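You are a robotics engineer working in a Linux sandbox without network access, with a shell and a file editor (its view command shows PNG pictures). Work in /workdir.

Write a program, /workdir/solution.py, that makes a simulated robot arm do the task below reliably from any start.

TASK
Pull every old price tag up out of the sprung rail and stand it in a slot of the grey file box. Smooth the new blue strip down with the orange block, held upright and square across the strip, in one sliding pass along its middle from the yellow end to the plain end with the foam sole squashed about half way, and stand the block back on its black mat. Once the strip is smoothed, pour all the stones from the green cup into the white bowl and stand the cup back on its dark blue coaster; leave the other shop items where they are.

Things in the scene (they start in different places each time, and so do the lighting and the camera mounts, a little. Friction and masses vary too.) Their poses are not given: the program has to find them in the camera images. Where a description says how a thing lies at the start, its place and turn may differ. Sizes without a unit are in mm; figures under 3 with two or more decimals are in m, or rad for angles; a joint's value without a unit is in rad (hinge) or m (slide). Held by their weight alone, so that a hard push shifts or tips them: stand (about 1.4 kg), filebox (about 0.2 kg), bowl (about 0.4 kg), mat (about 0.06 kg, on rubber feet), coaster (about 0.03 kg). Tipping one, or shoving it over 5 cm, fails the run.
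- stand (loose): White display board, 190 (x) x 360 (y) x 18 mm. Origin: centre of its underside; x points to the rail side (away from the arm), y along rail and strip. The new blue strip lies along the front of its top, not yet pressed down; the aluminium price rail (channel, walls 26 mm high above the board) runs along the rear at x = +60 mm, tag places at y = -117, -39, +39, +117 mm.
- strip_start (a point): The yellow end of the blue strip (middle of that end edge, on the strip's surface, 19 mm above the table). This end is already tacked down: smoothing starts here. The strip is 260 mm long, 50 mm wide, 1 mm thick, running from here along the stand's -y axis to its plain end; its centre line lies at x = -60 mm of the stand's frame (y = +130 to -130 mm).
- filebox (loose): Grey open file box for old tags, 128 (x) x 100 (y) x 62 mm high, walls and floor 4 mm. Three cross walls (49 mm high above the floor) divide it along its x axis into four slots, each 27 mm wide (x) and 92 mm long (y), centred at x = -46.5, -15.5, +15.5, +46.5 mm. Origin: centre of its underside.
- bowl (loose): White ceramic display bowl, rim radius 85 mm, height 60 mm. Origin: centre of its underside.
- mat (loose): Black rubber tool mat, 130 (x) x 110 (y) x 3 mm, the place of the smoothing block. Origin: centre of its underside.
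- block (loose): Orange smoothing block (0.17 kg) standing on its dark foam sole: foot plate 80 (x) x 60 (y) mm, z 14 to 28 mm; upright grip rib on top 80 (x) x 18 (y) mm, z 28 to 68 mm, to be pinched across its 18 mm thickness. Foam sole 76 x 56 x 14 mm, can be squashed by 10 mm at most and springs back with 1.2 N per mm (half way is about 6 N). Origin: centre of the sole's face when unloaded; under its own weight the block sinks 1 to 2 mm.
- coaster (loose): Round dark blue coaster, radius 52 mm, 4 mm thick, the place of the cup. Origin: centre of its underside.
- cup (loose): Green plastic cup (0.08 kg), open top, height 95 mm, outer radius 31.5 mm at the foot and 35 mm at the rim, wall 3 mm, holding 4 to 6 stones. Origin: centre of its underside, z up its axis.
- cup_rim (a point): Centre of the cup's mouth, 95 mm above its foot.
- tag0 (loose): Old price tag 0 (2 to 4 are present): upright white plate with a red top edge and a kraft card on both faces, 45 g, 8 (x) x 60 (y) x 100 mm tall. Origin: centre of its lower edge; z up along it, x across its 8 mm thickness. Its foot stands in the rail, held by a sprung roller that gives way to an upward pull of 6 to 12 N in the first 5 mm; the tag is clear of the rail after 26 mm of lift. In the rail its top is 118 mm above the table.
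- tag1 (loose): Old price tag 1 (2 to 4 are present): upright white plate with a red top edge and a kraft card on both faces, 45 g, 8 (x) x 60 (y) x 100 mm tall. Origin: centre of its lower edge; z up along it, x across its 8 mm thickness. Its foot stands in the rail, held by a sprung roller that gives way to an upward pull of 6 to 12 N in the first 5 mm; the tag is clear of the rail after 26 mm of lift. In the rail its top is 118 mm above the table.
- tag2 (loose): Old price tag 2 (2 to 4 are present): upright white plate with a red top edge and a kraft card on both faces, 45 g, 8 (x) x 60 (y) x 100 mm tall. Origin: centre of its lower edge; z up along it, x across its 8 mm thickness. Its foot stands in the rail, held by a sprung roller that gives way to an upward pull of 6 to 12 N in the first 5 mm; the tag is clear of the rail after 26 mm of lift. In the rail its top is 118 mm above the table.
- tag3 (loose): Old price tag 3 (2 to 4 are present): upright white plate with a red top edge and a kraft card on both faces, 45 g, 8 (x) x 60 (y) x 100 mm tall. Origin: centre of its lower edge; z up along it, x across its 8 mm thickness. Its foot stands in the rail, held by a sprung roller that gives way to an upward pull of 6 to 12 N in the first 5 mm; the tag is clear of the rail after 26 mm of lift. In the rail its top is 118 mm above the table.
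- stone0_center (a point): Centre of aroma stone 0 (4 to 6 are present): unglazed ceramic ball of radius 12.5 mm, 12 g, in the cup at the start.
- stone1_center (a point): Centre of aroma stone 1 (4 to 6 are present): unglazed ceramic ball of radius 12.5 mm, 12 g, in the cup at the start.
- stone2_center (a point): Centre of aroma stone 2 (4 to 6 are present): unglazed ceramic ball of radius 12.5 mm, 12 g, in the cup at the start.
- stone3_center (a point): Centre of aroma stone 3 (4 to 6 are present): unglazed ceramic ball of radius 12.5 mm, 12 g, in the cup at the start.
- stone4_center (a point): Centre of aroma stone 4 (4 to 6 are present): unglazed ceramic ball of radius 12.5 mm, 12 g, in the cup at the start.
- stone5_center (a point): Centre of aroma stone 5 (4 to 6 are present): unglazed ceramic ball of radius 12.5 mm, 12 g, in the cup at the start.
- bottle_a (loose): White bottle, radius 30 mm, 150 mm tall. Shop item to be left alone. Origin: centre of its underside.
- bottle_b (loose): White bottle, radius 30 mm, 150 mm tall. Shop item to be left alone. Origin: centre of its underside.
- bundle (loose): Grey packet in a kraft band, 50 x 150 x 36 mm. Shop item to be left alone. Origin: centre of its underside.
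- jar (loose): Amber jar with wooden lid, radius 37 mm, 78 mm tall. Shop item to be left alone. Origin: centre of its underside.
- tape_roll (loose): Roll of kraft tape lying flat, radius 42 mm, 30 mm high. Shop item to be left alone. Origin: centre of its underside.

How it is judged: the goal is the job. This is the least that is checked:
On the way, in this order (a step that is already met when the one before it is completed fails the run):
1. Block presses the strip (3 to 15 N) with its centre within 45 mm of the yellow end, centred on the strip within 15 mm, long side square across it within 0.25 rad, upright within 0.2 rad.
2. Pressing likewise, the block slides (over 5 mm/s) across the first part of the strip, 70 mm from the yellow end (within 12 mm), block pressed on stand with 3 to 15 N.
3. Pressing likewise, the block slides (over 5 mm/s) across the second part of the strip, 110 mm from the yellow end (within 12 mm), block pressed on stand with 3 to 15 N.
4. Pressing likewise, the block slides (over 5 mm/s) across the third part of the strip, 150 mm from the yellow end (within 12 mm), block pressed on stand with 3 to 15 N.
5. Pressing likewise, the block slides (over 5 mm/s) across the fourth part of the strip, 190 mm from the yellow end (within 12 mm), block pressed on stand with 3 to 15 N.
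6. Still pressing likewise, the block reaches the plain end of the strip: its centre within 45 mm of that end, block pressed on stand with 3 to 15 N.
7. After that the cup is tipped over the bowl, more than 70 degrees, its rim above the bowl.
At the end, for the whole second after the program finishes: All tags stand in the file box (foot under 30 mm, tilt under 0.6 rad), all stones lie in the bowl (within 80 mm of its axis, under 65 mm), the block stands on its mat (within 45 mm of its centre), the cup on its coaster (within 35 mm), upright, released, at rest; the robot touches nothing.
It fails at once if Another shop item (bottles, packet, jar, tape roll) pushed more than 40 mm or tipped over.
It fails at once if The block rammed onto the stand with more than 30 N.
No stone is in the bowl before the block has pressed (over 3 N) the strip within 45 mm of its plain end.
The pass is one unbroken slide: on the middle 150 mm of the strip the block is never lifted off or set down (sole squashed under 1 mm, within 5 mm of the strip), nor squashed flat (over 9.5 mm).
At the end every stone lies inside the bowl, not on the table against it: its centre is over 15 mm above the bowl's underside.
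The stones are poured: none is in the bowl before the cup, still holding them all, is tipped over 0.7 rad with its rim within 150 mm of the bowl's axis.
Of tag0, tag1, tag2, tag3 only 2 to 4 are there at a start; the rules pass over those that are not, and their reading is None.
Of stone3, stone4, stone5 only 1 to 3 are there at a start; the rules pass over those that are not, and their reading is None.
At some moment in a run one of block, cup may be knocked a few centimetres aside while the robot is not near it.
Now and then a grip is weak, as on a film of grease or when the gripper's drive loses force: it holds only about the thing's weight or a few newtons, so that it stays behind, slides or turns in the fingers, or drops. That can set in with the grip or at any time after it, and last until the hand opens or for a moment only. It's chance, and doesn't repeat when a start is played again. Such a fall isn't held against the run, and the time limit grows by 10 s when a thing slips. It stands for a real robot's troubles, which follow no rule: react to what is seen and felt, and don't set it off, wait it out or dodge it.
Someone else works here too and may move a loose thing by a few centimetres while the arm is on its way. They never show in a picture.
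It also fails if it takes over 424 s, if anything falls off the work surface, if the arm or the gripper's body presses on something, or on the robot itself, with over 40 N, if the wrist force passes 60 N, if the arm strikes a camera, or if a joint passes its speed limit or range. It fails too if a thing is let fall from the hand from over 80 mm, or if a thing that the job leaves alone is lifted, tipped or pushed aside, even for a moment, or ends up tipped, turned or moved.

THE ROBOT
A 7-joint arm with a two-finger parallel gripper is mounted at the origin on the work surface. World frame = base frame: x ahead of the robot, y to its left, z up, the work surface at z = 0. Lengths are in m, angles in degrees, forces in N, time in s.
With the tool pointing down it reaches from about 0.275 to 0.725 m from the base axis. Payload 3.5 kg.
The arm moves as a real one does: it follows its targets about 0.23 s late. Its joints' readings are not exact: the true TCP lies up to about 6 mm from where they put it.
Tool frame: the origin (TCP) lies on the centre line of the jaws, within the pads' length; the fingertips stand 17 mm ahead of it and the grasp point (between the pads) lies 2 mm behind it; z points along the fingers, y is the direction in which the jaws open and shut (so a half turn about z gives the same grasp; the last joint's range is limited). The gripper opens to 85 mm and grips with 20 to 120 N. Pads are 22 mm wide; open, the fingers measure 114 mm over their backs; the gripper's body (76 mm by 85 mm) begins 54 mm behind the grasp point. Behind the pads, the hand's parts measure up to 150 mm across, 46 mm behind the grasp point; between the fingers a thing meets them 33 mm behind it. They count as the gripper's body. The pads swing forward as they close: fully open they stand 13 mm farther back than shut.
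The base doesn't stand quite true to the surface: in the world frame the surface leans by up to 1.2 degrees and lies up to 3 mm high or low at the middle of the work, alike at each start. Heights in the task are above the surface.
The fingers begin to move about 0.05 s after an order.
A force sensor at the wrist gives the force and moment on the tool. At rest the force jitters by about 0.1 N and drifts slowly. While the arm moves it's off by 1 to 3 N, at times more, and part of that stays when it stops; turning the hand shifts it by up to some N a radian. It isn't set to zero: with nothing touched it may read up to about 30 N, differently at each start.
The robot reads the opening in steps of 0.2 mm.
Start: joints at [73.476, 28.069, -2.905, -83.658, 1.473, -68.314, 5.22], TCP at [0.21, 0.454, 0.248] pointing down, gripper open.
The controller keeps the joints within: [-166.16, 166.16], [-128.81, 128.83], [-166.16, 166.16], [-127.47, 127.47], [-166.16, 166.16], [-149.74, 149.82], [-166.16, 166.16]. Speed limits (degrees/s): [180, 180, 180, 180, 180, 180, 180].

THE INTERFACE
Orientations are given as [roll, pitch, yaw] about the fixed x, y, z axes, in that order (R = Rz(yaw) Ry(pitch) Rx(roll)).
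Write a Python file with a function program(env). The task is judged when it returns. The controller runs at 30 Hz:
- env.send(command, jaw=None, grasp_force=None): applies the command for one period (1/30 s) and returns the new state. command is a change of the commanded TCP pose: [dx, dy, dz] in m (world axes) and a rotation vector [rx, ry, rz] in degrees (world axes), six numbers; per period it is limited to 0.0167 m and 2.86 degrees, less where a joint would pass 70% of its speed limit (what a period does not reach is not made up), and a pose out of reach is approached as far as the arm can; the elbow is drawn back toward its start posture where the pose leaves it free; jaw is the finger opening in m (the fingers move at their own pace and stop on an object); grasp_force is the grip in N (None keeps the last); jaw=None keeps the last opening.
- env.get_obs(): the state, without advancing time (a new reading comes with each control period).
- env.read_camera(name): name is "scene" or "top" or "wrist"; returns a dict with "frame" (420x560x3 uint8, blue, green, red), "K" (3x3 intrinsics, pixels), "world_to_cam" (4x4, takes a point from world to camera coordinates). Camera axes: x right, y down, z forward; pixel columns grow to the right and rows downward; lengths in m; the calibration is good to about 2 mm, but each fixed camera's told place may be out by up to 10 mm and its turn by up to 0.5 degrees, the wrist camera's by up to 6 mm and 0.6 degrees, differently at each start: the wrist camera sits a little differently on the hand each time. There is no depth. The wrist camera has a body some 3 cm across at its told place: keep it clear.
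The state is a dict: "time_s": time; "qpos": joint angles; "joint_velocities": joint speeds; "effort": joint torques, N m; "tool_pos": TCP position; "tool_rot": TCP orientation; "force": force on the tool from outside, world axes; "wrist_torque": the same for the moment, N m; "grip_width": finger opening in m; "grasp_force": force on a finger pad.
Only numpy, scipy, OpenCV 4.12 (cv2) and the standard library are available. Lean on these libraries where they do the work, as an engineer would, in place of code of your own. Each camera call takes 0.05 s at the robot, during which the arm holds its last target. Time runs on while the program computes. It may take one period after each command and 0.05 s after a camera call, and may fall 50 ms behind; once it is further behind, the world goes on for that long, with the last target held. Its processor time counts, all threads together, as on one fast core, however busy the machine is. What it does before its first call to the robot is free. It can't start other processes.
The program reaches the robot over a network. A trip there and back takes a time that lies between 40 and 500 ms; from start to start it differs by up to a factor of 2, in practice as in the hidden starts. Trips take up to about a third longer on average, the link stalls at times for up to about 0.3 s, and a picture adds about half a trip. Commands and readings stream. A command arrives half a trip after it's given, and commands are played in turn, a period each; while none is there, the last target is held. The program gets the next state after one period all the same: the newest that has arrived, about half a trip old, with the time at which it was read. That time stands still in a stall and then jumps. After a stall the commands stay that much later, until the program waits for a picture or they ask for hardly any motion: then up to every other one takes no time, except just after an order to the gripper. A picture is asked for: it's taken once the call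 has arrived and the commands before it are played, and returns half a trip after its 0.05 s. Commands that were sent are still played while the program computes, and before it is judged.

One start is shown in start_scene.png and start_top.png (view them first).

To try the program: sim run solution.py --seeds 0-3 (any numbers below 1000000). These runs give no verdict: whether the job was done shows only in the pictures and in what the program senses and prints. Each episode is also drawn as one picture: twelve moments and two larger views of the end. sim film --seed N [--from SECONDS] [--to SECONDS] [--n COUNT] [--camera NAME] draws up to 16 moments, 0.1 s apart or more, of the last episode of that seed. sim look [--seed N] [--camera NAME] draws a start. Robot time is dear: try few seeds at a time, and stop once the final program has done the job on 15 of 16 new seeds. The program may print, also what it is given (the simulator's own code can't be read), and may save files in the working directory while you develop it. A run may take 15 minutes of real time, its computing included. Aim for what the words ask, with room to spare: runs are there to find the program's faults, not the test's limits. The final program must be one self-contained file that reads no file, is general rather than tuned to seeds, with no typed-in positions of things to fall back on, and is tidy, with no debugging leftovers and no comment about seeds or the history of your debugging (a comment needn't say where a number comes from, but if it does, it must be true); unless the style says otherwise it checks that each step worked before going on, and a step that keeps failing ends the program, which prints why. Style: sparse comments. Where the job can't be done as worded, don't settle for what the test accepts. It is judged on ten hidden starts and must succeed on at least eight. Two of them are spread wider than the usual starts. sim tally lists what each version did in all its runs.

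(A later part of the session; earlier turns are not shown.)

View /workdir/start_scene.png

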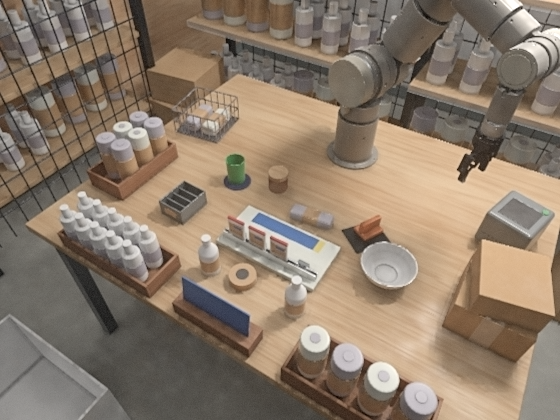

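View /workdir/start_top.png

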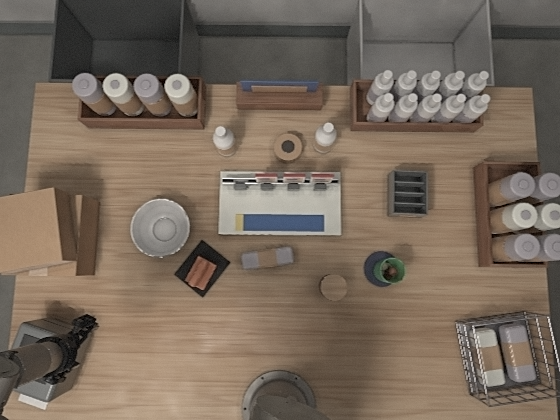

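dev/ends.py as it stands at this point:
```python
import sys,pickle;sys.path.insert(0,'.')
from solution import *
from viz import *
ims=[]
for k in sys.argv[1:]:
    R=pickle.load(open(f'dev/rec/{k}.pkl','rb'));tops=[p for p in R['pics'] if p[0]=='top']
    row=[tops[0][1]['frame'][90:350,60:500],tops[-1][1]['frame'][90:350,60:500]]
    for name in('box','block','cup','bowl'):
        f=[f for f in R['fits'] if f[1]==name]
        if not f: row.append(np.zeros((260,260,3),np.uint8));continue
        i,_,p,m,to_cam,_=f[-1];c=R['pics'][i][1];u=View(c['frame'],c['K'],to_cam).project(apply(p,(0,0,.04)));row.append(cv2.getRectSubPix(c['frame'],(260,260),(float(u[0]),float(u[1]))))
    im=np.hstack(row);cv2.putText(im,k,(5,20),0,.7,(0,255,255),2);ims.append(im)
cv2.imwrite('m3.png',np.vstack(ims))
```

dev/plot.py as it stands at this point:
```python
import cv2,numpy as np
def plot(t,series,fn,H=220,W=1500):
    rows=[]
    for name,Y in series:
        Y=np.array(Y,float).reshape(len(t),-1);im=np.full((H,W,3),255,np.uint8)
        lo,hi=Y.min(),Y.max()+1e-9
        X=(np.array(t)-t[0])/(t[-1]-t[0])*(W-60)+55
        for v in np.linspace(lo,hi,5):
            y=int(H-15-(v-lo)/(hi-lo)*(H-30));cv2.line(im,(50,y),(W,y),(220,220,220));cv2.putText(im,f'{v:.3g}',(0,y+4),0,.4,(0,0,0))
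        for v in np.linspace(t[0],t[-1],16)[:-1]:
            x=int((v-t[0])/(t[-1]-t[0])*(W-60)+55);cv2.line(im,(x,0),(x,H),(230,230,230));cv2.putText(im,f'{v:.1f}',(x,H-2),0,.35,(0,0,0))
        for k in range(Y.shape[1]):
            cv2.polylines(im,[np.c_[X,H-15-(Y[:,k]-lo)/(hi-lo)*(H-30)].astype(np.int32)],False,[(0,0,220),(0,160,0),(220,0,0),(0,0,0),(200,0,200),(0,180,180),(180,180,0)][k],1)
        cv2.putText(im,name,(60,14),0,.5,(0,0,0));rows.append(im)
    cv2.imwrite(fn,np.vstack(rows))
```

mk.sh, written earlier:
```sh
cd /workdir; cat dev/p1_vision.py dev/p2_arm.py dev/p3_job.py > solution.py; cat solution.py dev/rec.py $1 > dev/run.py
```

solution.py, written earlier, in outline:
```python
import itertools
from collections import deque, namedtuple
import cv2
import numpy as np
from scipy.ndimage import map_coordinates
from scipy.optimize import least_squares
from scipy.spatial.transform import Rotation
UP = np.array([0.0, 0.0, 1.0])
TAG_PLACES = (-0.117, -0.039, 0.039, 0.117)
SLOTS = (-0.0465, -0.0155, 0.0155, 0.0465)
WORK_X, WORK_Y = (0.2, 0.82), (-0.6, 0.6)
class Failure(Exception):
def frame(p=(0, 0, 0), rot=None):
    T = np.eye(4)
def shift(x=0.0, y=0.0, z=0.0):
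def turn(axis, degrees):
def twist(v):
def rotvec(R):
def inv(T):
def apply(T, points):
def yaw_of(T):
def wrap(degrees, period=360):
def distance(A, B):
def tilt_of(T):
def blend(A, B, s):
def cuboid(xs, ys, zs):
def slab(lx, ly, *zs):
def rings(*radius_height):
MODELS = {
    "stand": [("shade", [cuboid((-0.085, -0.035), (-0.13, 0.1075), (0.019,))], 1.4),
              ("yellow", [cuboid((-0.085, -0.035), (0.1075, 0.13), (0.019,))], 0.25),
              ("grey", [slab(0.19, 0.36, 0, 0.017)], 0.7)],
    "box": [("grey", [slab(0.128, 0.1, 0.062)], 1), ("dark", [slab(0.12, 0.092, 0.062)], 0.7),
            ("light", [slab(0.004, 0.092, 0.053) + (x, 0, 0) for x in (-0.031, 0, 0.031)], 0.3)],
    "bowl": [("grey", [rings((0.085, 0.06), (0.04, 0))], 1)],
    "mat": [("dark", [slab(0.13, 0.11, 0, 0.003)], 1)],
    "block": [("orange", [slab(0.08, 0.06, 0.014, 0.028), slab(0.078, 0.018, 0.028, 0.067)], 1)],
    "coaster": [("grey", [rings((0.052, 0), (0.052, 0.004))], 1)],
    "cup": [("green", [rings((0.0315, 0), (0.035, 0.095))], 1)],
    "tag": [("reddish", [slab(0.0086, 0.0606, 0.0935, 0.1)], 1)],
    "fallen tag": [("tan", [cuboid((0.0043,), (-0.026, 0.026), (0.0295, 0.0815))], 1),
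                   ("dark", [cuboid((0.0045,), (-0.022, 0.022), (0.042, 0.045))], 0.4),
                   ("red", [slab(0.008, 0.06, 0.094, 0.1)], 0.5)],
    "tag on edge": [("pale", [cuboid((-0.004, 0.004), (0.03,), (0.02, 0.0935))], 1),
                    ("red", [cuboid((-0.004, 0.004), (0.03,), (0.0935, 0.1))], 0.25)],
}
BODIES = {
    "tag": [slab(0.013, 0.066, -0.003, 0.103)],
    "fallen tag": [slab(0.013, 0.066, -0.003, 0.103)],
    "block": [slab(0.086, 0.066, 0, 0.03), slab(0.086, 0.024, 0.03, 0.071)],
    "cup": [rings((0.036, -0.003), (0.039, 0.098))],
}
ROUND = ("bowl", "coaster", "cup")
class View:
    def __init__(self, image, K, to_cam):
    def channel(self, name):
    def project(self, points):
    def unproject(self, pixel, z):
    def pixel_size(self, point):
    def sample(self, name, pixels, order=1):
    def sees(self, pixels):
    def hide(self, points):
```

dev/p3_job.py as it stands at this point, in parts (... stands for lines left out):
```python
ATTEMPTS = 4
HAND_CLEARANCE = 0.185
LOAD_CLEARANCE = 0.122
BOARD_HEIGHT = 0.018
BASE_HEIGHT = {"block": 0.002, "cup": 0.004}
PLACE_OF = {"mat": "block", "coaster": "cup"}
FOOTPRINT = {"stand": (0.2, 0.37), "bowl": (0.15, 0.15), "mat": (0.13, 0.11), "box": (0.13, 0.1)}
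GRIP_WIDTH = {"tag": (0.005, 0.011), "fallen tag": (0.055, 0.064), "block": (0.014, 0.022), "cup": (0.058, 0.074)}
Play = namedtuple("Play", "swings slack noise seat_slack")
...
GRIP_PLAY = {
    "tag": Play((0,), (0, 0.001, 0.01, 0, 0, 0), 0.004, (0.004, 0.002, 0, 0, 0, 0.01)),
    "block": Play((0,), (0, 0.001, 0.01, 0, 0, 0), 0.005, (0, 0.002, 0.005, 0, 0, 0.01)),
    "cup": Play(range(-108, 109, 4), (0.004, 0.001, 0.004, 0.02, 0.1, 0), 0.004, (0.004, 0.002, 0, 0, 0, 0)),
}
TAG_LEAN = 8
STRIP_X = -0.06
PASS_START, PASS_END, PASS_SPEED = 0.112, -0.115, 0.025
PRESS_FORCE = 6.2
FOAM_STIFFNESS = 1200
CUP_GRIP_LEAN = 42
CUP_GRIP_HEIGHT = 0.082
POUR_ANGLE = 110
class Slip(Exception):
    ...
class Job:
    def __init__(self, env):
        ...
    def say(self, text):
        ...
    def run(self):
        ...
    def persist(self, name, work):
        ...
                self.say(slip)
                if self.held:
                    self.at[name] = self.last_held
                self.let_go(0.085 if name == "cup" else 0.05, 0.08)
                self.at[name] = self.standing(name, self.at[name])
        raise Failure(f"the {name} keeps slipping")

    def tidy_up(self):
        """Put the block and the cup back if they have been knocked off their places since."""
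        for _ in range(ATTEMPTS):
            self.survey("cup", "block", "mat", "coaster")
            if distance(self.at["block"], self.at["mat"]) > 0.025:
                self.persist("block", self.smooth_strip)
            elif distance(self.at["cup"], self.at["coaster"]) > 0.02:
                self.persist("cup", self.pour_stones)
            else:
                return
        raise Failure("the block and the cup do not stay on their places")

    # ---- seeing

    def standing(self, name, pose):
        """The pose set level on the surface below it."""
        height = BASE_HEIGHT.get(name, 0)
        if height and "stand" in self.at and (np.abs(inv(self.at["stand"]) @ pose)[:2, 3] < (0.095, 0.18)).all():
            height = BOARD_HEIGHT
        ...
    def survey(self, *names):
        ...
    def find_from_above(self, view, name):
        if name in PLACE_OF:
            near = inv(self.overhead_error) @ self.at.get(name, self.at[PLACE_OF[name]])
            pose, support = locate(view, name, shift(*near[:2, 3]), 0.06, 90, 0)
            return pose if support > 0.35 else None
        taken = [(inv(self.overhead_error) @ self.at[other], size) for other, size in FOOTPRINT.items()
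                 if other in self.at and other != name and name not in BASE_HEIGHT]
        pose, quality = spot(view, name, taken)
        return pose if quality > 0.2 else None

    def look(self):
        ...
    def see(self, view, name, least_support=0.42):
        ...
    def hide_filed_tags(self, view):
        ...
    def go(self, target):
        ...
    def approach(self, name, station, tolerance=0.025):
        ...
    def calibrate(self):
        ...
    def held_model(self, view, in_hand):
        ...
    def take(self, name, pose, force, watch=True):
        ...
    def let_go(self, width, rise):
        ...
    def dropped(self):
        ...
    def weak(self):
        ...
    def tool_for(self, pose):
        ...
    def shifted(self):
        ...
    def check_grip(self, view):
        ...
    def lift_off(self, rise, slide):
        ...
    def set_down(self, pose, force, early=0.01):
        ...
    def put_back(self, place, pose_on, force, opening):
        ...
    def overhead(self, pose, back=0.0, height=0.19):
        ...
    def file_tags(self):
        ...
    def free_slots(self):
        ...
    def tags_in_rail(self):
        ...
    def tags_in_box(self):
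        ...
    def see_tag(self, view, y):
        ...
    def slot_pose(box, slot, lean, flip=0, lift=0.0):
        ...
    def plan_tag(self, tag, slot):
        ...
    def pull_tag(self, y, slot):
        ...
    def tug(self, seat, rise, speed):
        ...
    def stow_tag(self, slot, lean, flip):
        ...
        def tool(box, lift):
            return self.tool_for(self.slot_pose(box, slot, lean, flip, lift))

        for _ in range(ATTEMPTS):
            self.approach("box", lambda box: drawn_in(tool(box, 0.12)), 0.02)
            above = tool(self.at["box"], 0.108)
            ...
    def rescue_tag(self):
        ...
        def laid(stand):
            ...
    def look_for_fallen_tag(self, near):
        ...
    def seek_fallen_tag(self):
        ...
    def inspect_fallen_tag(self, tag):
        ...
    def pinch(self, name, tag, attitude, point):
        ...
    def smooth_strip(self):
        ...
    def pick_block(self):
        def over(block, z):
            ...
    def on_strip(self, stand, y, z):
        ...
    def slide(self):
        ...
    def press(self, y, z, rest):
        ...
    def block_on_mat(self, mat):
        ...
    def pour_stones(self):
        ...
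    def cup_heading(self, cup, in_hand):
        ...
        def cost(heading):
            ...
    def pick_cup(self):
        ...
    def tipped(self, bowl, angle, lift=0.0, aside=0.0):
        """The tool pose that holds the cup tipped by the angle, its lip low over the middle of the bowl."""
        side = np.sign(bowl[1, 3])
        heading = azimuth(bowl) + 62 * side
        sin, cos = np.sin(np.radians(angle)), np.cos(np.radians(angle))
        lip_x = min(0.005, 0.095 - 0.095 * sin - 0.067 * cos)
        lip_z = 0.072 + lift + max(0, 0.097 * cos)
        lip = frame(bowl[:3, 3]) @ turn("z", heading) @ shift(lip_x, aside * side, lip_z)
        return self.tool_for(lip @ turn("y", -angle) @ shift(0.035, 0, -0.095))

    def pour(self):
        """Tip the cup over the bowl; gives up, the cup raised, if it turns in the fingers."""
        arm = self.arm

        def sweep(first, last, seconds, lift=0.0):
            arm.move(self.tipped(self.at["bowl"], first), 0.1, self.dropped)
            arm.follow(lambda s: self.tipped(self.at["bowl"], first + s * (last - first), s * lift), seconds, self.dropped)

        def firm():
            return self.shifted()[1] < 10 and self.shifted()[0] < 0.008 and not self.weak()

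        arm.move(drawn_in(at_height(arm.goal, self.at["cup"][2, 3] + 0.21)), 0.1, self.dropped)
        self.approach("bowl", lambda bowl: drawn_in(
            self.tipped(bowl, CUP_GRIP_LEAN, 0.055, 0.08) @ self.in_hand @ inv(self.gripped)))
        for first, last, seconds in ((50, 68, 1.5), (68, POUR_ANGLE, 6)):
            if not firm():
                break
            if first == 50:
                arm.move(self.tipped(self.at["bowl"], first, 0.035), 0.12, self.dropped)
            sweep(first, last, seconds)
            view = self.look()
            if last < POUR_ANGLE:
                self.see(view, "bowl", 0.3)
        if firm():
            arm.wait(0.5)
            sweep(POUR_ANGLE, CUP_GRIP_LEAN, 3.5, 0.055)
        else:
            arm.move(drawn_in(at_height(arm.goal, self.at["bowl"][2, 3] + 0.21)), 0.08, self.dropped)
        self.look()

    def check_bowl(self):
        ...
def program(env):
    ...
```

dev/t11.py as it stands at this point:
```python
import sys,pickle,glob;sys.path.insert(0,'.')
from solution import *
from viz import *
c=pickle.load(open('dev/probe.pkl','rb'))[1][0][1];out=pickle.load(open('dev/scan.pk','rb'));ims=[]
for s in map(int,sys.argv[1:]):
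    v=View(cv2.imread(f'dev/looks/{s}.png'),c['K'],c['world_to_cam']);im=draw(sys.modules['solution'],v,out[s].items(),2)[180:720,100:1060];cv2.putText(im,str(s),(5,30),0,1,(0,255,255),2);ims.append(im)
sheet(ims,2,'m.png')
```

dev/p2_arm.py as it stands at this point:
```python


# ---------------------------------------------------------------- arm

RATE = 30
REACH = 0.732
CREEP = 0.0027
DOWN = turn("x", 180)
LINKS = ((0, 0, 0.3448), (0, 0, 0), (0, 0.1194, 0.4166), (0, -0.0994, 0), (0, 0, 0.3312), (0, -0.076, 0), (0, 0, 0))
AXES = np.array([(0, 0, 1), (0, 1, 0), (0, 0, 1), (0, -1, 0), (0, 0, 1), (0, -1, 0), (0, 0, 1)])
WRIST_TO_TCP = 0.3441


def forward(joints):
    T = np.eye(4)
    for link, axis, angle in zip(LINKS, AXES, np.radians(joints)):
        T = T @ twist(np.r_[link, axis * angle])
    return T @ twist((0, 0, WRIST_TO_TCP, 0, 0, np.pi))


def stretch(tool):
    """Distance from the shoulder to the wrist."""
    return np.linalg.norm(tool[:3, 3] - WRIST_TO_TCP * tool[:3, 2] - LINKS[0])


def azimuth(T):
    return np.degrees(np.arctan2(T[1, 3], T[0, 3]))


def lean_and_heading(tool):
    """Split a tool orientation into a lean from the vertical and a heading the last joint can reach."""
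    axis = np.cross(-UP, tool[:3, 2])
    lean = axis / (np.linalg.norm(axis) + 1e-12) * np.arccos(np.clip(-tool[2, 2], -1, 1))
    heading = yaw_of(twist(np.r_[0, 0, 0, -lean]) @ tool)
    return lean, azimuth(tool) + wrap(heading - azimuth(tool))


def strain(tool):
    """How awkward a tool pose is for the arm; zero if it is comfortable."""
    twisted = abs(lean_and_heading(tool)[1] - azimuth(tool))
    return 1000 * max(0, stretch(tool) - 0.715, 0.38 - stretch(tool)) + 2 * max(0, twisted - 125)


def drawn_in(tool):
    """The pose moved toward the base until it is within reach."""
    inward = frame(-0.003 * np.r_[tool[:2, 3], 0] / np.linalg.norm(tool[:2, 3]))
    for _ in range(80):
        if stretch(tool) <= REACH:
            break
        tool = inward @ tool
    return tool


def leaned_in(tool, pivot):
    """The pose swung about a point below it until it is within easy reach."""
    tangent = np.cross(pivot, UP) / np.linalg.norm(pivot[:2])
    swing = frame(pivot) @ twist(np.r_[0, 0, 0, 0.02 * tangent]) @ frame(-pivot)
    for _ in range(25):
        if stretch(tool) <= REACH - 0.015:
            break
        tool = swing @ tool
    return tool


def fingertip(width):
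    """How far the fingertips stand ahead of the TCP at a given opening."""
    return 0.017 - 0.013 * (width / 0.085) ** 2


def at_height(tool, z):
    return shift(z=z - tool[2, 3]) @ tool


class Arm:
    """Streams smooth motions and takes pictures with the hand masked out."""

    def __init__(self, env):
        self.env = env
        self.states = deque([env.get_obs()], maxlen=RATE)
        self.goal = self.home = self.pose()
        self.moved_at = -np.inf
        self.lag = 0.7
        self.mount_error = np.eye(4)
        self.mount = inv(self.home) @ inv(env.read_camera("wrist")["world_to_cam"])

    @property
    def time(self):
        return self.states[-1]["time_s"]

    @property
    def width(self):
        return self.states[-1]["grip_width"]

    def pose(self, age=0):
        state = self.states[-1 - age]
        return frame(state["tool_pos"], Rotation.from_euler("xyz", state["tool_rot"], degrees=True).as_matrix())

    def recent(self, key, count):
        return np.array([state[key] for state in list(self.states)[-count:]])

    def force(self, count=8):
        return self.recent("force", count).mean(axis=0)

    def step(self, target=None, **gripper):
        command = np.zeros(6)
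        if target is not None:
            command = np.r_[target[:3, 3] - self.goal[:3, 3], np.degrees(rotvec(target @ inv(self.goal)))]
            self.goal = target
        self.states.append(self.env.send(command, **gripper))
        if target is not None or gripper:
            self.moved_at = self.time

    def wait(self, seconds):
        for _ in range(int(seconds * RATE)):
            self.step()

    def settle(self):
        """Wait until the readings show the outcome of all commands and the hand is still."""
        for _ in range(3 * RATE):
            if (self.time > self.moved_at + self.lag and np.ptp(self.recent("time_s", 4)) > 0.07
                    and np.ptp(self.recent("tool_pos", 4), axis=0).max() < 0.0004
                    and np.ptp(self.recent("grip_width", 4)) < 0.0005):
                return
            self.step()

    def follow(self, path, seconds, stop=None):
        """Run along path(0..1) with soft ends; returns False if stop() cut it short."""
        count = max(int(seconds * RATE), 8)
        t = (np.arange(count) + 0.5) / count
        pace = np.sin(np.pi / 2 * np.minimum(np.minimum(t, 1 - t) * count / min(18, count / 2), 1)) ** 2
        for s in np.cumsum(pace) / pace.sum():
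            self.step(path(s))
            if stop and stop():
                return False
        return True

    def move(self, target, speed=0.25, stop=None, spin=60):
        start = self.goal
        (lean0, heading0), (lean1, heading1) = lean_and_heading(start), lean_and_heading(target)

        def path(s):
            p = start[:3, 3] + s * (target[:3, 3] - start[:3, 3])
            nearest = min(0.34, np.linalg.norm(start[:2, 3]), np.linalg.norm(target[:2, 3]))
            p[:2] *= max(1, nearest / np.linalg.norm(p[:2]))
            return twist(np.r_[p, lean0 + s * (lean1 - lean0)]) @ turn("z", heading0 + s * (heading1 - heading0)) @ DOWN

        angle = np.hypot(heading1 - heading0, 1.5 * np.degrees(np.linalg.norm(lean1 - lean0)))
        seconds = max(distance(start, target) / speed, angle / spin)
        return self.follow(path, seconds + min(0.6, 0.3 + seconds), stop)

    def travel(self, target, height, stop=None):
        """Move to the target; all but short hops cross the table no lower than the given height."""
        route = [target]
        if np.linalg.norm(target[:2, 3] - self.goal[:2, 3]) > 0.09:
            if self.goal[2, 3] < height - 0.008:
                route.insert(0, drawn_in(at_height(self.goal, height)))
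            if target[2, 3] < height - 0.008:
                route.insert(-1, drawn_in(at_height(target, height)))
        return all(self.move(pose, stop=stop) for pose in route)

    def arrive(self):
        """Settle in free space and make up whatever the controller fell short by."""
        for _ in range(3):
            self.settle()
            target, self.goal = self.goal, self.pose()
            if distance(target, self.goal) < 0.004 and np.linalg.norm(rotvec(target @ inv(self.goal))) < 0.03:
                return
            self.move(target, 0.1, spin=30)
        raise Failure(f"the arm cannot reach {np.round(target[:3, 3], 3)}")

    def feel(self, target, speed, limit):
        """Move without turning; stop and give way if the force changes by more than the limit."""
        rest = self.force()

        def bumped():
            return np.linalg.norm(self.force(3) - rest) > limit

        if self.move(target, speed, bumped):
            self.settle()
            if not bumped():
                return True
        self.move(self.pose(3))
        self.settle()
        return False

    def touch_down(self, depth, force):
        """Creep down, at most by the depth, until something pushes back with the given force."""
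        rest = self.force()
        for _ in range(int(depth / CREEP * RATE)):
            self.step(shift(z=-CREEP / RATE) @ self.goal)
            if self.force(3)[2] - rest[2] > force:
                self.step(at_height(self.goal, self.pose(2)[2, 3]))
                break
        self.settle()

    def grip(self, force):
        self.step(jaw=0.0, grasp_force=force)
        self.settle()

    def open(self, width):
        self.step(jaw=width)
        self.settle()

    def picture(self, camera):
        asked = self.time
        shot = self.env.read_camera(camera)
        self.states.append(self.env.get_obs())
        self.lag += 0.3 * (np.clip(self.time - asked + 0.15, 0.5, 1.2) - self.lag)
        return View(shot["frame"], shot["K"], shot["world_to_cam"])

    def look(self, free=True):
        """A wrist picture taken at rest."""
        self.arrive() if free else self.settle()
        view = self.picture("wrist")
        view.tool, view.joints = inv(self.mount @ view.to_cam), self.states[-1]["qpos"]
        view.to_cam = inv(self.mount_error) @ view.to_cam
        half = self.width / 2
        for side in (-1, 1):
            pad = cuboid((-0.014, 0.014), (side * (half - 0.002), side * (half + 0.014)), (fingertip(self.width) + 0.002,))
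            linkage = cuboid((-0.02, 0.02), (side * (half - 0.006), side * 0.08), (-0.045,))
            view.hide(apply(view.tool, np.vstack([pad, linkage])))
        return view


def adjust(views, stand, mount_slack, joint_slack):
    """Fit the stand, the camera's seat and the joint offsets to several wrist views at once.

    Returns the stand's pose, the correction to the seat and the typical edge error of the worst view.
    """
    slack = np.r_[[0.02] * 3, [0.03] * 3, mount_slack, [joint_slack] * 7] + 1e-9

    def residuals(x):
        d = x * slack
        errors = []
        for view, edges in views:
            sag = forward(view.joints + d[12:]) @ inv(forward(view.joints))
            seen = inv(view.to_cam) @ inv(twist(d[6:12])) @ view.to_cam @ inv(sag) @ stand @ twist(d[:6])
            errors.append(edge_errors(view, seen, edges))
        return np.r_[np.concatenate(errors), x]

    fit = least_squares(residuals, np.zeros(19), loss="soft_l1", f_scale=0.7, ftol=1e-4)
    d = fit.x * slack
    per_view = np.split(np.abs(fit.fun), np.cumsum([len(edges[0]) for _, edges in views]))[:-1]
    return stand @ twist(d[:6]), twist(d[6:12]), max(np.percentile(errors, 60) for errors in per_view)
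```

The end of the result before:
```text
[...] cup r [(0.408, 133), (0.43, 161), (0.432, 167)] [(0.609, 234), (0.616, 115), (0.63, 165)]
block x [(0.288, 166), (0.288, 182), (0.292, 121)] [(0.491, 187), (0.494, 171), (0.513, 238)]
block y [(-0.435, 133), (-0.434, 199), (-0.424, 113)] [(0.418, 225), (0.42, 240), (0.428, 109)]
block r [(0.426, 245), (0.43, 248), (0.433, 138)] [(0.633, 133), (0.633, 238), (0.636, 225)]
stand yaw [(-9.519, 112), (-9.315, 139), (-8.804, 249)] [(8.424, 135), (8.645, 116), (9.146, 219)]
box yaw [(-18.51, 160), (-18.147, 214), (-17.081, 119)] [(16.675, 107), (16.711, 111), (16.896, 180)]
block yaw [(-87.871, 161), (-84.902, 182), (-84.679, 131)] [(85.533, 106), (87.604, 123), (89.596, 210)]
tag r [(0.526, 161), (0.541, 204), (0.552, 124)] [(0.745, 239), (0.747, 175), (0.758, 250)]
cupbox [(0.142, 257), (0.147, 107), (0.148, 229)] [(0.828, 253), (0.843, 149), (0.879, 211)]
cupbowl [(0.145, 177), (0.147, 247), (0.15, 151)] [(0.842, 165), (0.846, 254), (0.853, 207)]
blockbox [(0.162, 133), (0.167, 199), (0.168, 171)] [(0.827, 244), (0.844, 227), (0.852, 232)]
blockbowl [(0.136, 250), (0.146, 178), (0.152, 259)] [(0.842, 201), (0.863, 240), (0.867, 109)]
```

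```bash
cd /workdir; python3 - <<'E'
s=open('dev/p3_job.py').read()
a=s.index('    def tidy_up');b=s.index('    # ---- seeing')
s=s[:a]+'''    def tidy_up(self):
        """Put the block and the cup back if they have been knocked off their places since."""
        self.survey("cup", "block")
        for name, place, work in (("block", "mat", self.smooth_strip), ("cup", "coaster", self.pour_stones)):
            if distance(self.at[name], self.at[place]) > 0.018:
                self.approach(name, self.overhead)
                if distance(self.at[name], self.at[place]) > 0.02:
                    self.persist(name, work)

'''+s[b:]
s=s.replace("return pose if support > 0.35 else None","return pose if support > 0.2 else None")
open('dev/p3_job.py','w').write(s)
E
sh dev/mk.sh; cat > dev/t13.py <<'E'
import sys,pickle,glob;sys.path.insert(0,'.')
from solution import *
out=pickle.load(open('dev/scan.pk','rb'));rows=[]
for s,at in out.items():
    j=Job.__new__(Job);j.at=at;a=b=c=0;ln=0
    ys=sorted(TAG_PLACES,key=lambda y:-y*at['box'][1,3])
    for slot,y in enumerate(ys):
        tag=at['stand']@shift(.06,y,.018);g,f=j.plan_tag(tag,slot)
        a=max(a,stretch(shift(z=.038)@tag@g));T=j.slot_pose(at['box'],slot,8,f,.108)@g;b=max(b,stretch(T));ln=max(ln,tilt_of(g@DOWN));c=max(c,abs(lean_and_heading(T)[1]-azimuth(T)))
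    j.in_hand=inv(shift(z=CUP_GRIP_HEIGHT)@turn('y',CUP_GRIP_LEAN)@DOWN)
    P=[j.tipped(at['bowl'],50,.035),j.tipped(at['bowl'],42,.055),j.tipped(at['bowl'],110)]
    h=j.cup_heading(at['cup'],j.in_hand);C=j.tool_for(at['cup']@turn('z',h))
    rows.append((s,a,b,ln,c,stretch(P[0]),stretch(P[1]),stretch(P[2]),stretch(shift(z=.13)@C),abs(lean_and_heading(C)[1]-azimuth(C))))
r=np.array(rows)
for k,n in enumerate('pull box lean twist pour50 back42 pour110 cup cuptwist'.split(),1):
    o=np.argsort(-r[:,k])[:4];print(n,[(int(r[i,0]),round(float(r[i,k]),3)) for i in o],'min',r[:,k].min().round(3))
E
python3 dev/t13.py
```

```text
pull [(236, 0.736), (239, 0.735), (128, 0.734), (218, 0.732)] min 0.546
box [(165, 0.744), (256, 0.729), (224, 0.717), (121, 0.716)] min 0.59
lean [(105, 24.0), (115, 24.0), (128, 24.0), (137, 24.0)] min 0.0
twist [(188, 124.981), (215, 124.866), (258, 124.847), (252, 124.672)] min 35.42
pour50 [(189, 0.761), (101, 0.748), (225, 0.748), (119, 0.747)] min 0.544
back42 [(189, 0.792), (101, 0.779), (225, 0.778), (119, 0.778)] min 0.577
pour110 [(189, 0.676), (101, 0.664), (225, 0.664), (119, 0.664)] min 0.483
cup [(109, 0.695), (165, 0.685), (151, 0.67), (163, 0.668)] min 0.465
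cuptwist [(135, 96.6), (209, 96.428), (126, 96.385), (158, 96.13)] min 66.46
```

```bash
cd /workdir; python3 - <<'E'
s=open('dev/p2_arm.py').read()
a=s.index('def stretch');b=s.index('def azimuth')
s=s[:a]+'''def wrist(tool):
    """The wrist's position relative to the shoulder."""
    return tool[:3, 3] - WRIST_TO_TCP * tool[:3, 2] - LINKS[0]


def stretch(tool):
    return np.linalg.norm(wrist(tool))


'''+s[b:]
a=s.index('    inward = frame(');b=s.index('def leaned_in')
s=s[:a]+'''    x, y, z = wrist(tool)
    excess = max(0, 1 - np.sqrt(REACH ** 2 - z ** 2) / np.hypot(x, y))
    return shift(-excess * x, -excess * y) @ tool


'''+s[b:]
open('dev/p2_arm.py','w').write(s)
s=open('dev/p3_job.py').read()
s=s.replace('above = tool(self.at["box"], 0.108)','above = drawn_in(tool(self.at["box"], 0.108))')
s=s.replace('return self.tool_for(lip @ turn("y", -angle) @ shift(0.035, 0, -0.095))','return drawn_in(self.tool_for(lip @ turn("y", -angle) @ shift(0.035, 0, -0.095)))')
s=s.replace('''        self.approach("bowl", lambda bowl: drawn_in(
            self.tipped(bowl, CUP_GRIP_LEAN, 0.055, 0.08) @ self.in_hand @ inv(self.gripped)))''','''        self.approach("bowl", lambda bowl: drawn_in(
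            self.tipped(bowl, CUP_GRIP_LEAN, 0.055, 0.08) @ self.in_hand @ inv(self.gripped)))''')
open('dev/p3_job.py','w').write(s)
E
sh dev/mk.sh; sim run dev/run.py --seeds 165,189,250,161,257,177,173,236
```

```text
seed 165: ran (218.09 s, 5.49 s of it while the program computed)
  peaks (forces smoothed over 0.04 s; joint_speed as a share of its limit): {'wrist_N': 9.04, 'joint_speed': 0.39}; upsets: ['cup knocked at 52.1 s']
  printed:
      23.3 s  wrist camera calibrated, worst view off by 0.36 px
     102.5 s  3 tags filed
     136.6 s  slid along the strip, pressing with 5.4 to 6.8 N
          see 156.6 cup 29.1
     216.4 s  the cup is empty and about 4 stones are seen in the bowl
     216.4 s  done
    weak [(112.9, 14.7)] lag 0.54 qmax [ 73.  86.  35. 110.  50.  90. 135.] qmin4 37.0
    rec 069
seed 189: ran (268.59 s, 6.51 s of it while the program computed)
  peaks (forces smoothed over 0.04 s; joint_speed as a share of its limit): {'wrist_N': 13.23, 'joint_speed': 0.39}; upsets: ['cup knocked at 57.7 s']
  printed:
      27.1 s  wrist camera calibrated, worst view off by 0.53 px
     148.1 s  4 tags filed
     182.2 s  slid along the strip, pressing with 5.0 to 6.0 N
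          see 204.1 cup 21.9
     266.7 s  the cup is empty and about 6 stones are seen in the bowl
     266.7 s  done
    weak [(41.3, 13.4)] lag 0.73 qmax [ 73.  86.  32. 117.  50.  90. 135.] qmin4 33.0
    rec 096
seed 250: ran (220.5 s, 5.76 s of it while the program computed)
  peaks (forces smoothed over 0.04 s; joint_speed as a share of its limit): {'wrist_N': 16.31, 'joint_speed': 0.4}
  printed:
      23.7 s  wrist camera calibrated, worst view off by 0.35 px
     106.2 s  3 tags filed
     141.9 s  slid along the strip, pressing with 5.2 to 8.1 N
     218.8 s  the cup is empty and about 4 stones are seen in the bowl
     218.8 s  done
    weak [] lag 0.54 qmax [ 73.  86.  33. 111.  49.  90. 137.] qmin4 37.0
    rec 297
seed 161: ran (193.52 s, 5.18 s of it while the program computed)
  peaks (forces smoothed over 0.04 s; joint_speed as a share of its limit): {'wrist_N': 13.52, 'joint_speed': 0.38}; upsets: ['cup knocked at 30.0 s', 'bowl was moved 34 mm at 82.3 s']
  printed:
      23.4 s  wrist camera calibrated, worst view off by 0.40 px
      79.2 s  2 tags filed
     113.5 s  slid along the strip, pressing with 5.3 to 7.1 N
          see 133.5 cup 25.2
          see 149.8 bowl 33.7
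     191.8 s  the cup is empty and about 5 stones are seen in the bowl
     191.8 s  done
    weak [] lag 0.54 qmax [ 73.  85.  39. 114.  47.  84. 140.] qmin4 45.0
    rec 604
seed 257: ran (215.23 s, 5.35 s of it while the program computed)
  peaks (forces smoothed over 0.04 s; joint_speed as a share of its limit): {'wrist_N': 11.62, 'joint_speed': 0.39}; upsets: ['cup knocked at 25.4 s', 'bowl was moved 25 mm at 94.4 s']
  printed:
      26.4 s  wrist camera calibrated, worst view off by 0.40 px
      90.8 s  2 tags filed
     127.5 s  slid along the strip, pressing with 6.3 to 7.1 N
          see 150.4 cup 26.7
          see 168.3 bowl 27.5
     194.7 s  the cup has shifted in the hand by 0.003 m and 6 degrees
     213.5 s  the cup is empty and about 6 stones are seen in the bowl
     213.5 s  done
    weak [(41.8, 2.2)] lag 0.74 qmax [ 73.  63.  29. 116.  54.  80. 130.] qmin4 51.0
    rec 872
seed 177: ran (272.55 s, 6.41 s of it while the program computed)
  peaks (forces smoothed over 0.04 s; joint_speed as a share of its limit): {'wrist_N': 11.6, 'joint_speed': 0.41}; upsets: ['cup knocked at 36.9 s']
  printed:
      25.9 s  wrist camera calibrated, worst view off by 0.42 px
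      96.3 s  the tag has shifted in the hand by 0.012 m and 0 degrees
      97.3 s  the tag stayed behind in the rail
     155.9 s  4 tags filed
     189.6 s  slid along the strip, pressing with 5.2 to 6.6 N
          see 211.2 cup 24.1
     270.7 s  the cup is empty and about 4 stones are seen in the bowl
     270.7 s  done
    weak [(93.6, 1.4)] lag 0.67 qmax [ 73.  85.  36. 117.  48.  95. 139.] qmin4 40.0
    rec 735
seed 173: ran (215.14 s, 5.9 s of it while the program computed)
  peaks (forces smoothed over 0.04 s; joint_speed as a share of its limit): {'wrist_N': 11.51, 'joint_speed': 0.4}
  printed:
      23.7 s  wrist camera calibrated, worst view off by 0.37 px
     103.2 s  3 tags filed
     135.5 s  slid along the strip, pressing with 3.6 to 8.2 N
     213.5 s  the cup is empty and about 6 stones are seen in the bowl
     213.5 s  done
    weak [] lag 0.55 qmax [ 73.  85.  36. 117.  48.  87. 139.] qmin4 42.0
    rec 905
seed 236: ran (208.35 s, 5.16 s of it while the program computed)
  peaks (forces smoothed over 0.04 s; joint_speed as a share of its limit): {'wrist_N': 17.6, 'joint_speed': 0.4}; upsets: ['block knocked at 11.7 s']
  printed:
      27.0 s  wrist camera calibrated, worst view off by 0.37 px
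      91.4 s  2 tags filed
     127.2 s  slid along the strip, pressing with 5.2 to 7.0 N
     206.6 s  the cup is empty and about 4 stones are seen in the bowl
     206.6 s  done
    weak [] lag 0.75 qmax [ 73.  58.  28. 110.  55.  87. 132.] qmin4 42.0
    rec 956
seed 161 drawn, picture: /workdir/pics/film_25_161.png
seed 165 drawn, picture: /workdir/pics/film_25_165.png
seed 173 drawn, picture: /workdir/pics/film_25_173.png
seed 177 drawn, picture: /workdir/pics/film_25_177.png
seed 189 drawn, picture: /workdir/pics/film_25_189.png
seed 236 drawn, picture: /workdir/pics/film_25_236.png
seed 250 drawn, picture: /workdir/pics/film_25_250.png
seed 257 drawn, picture: /workdir/pics/film_25_257.png
8 run
```

```bash
cd /workdir; python3 dev/ends.py 069 096 297 604 872 735 905 956; python3 - <<'E'
import pickle,sys,numpy as np,cv2
sys.path.insert(0,'dev')
from plot import plot
ims=[]
for k,t in (('905',135.5),('297',141.9),('435',143.4)):
    L=[o for o in pickle.load(open(f'dev/rec/{k}.pkl','rb'))['log'] if t-17<o['time_s']<t+2];g=lambda n:np.array([o[n] for o in L])
    z=g('tool_pos')[:,2]*1e3
    plot(g('time_s'),[('F',g('force')-g('force')[0]),('z',z.clip(0,z.min()+8)),('qd',g('joint_velocities')[:,1:6].clip(-1,1))],'m2.png',H=170);ims.append(cv2.imread('m2.png'))
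cv2.imwrite('m2.png',np.vstack(ims))
E
```

View /workdir/m3.png

View /workdir/m2.png

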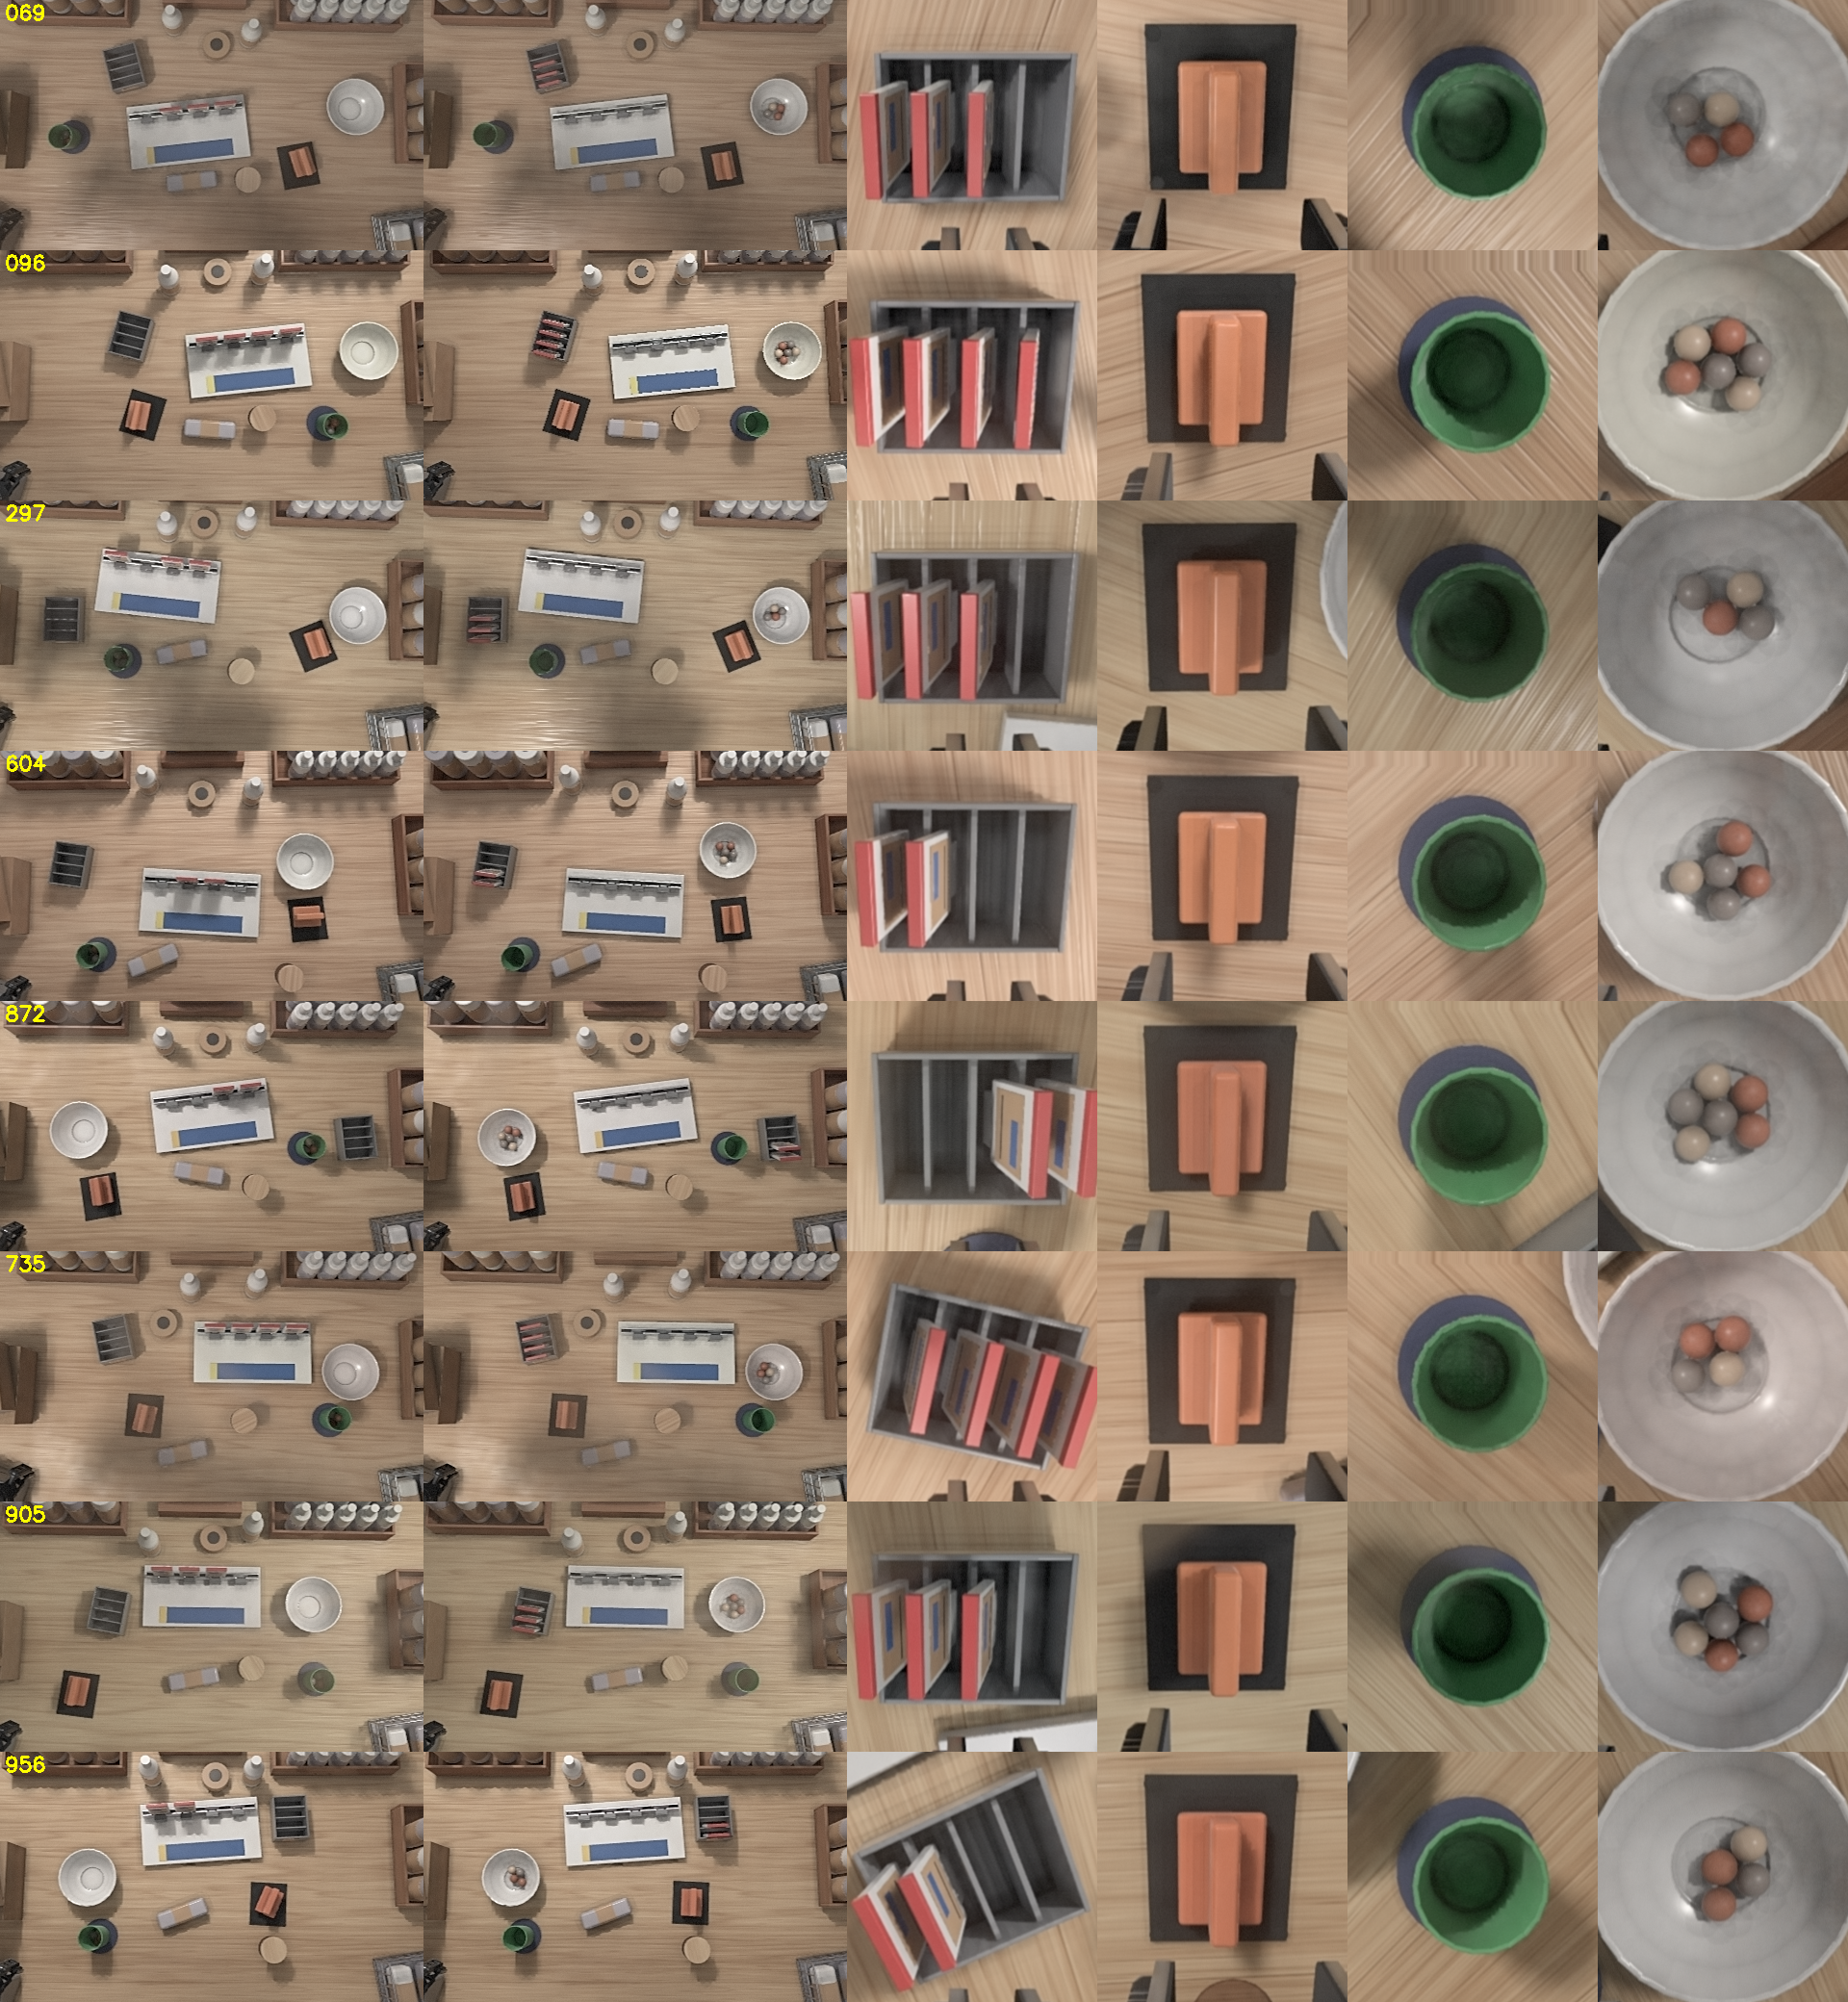

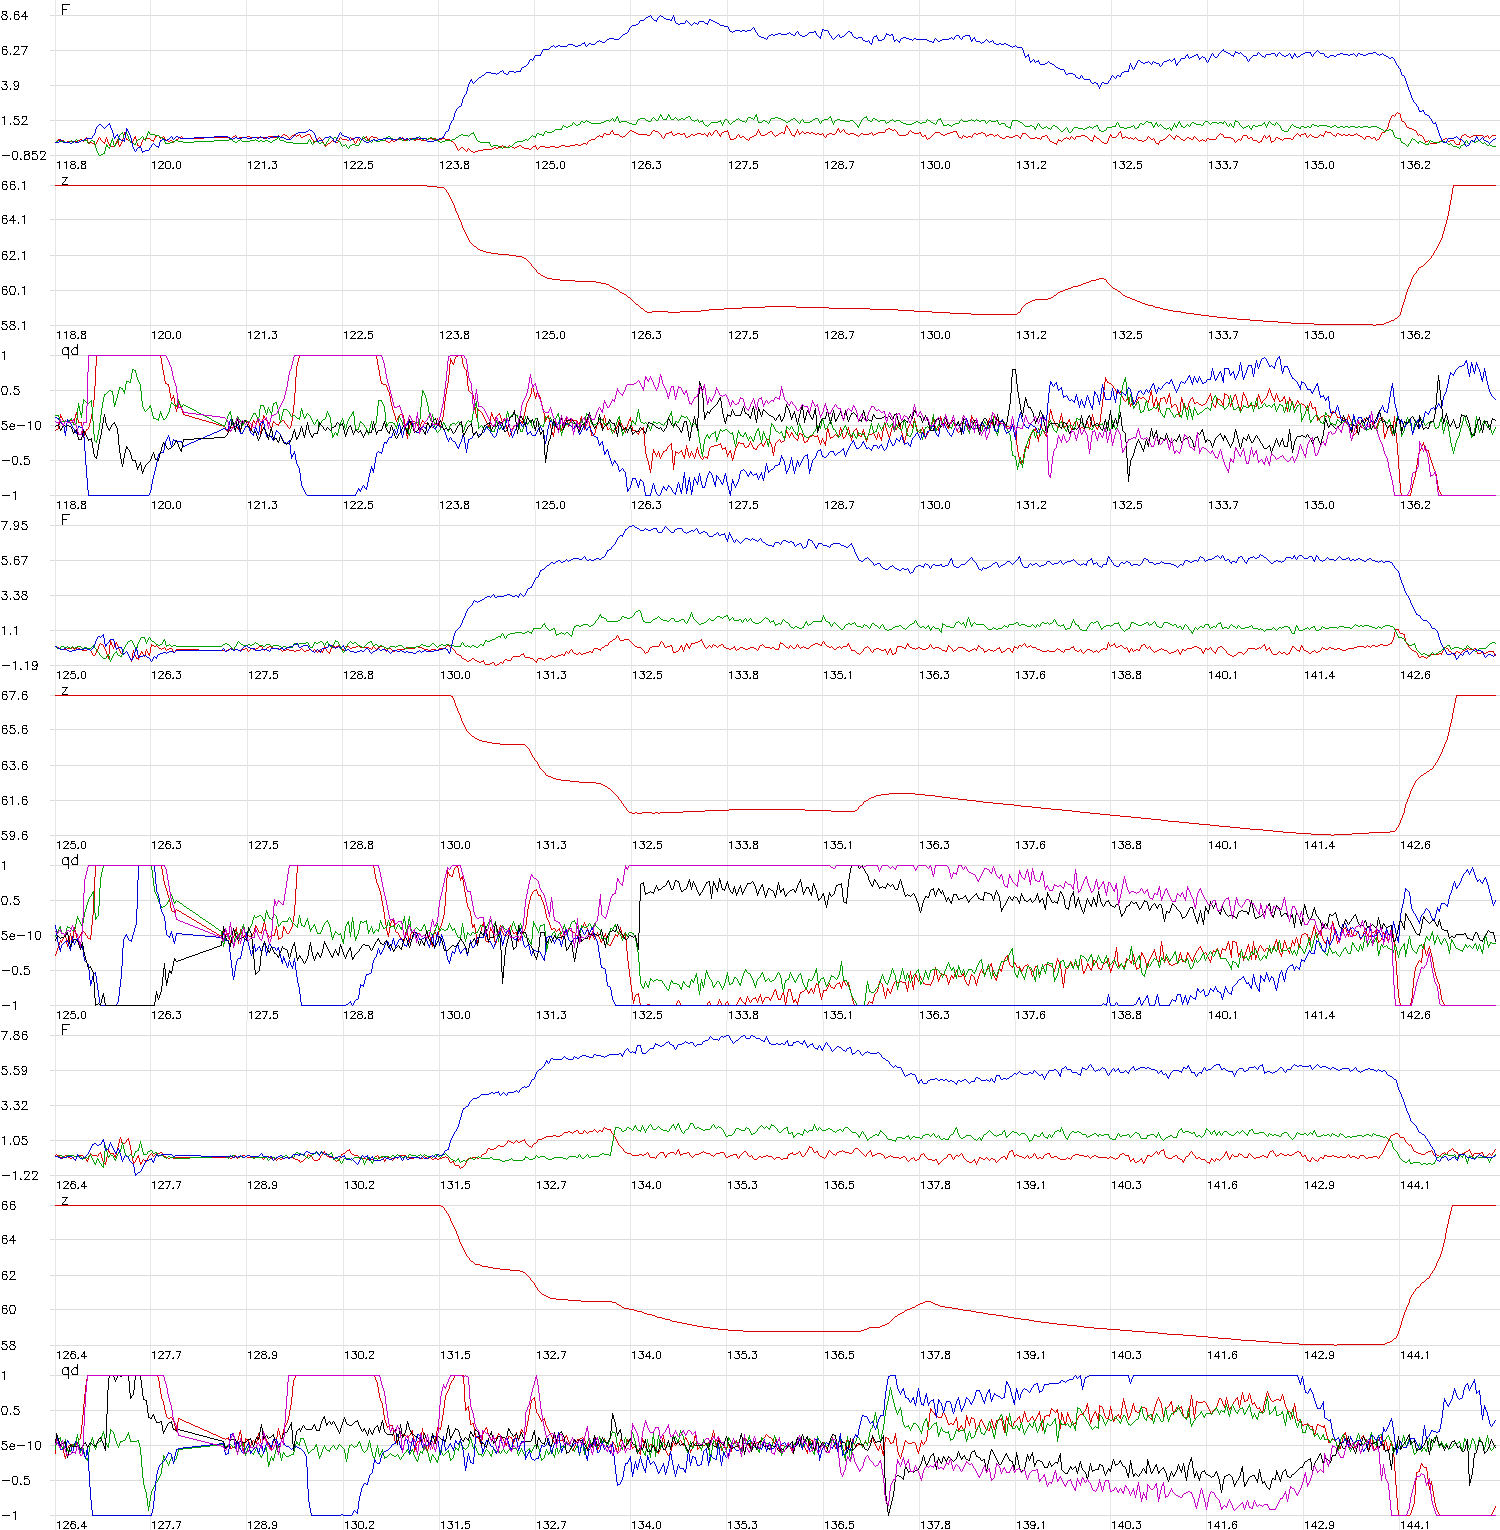

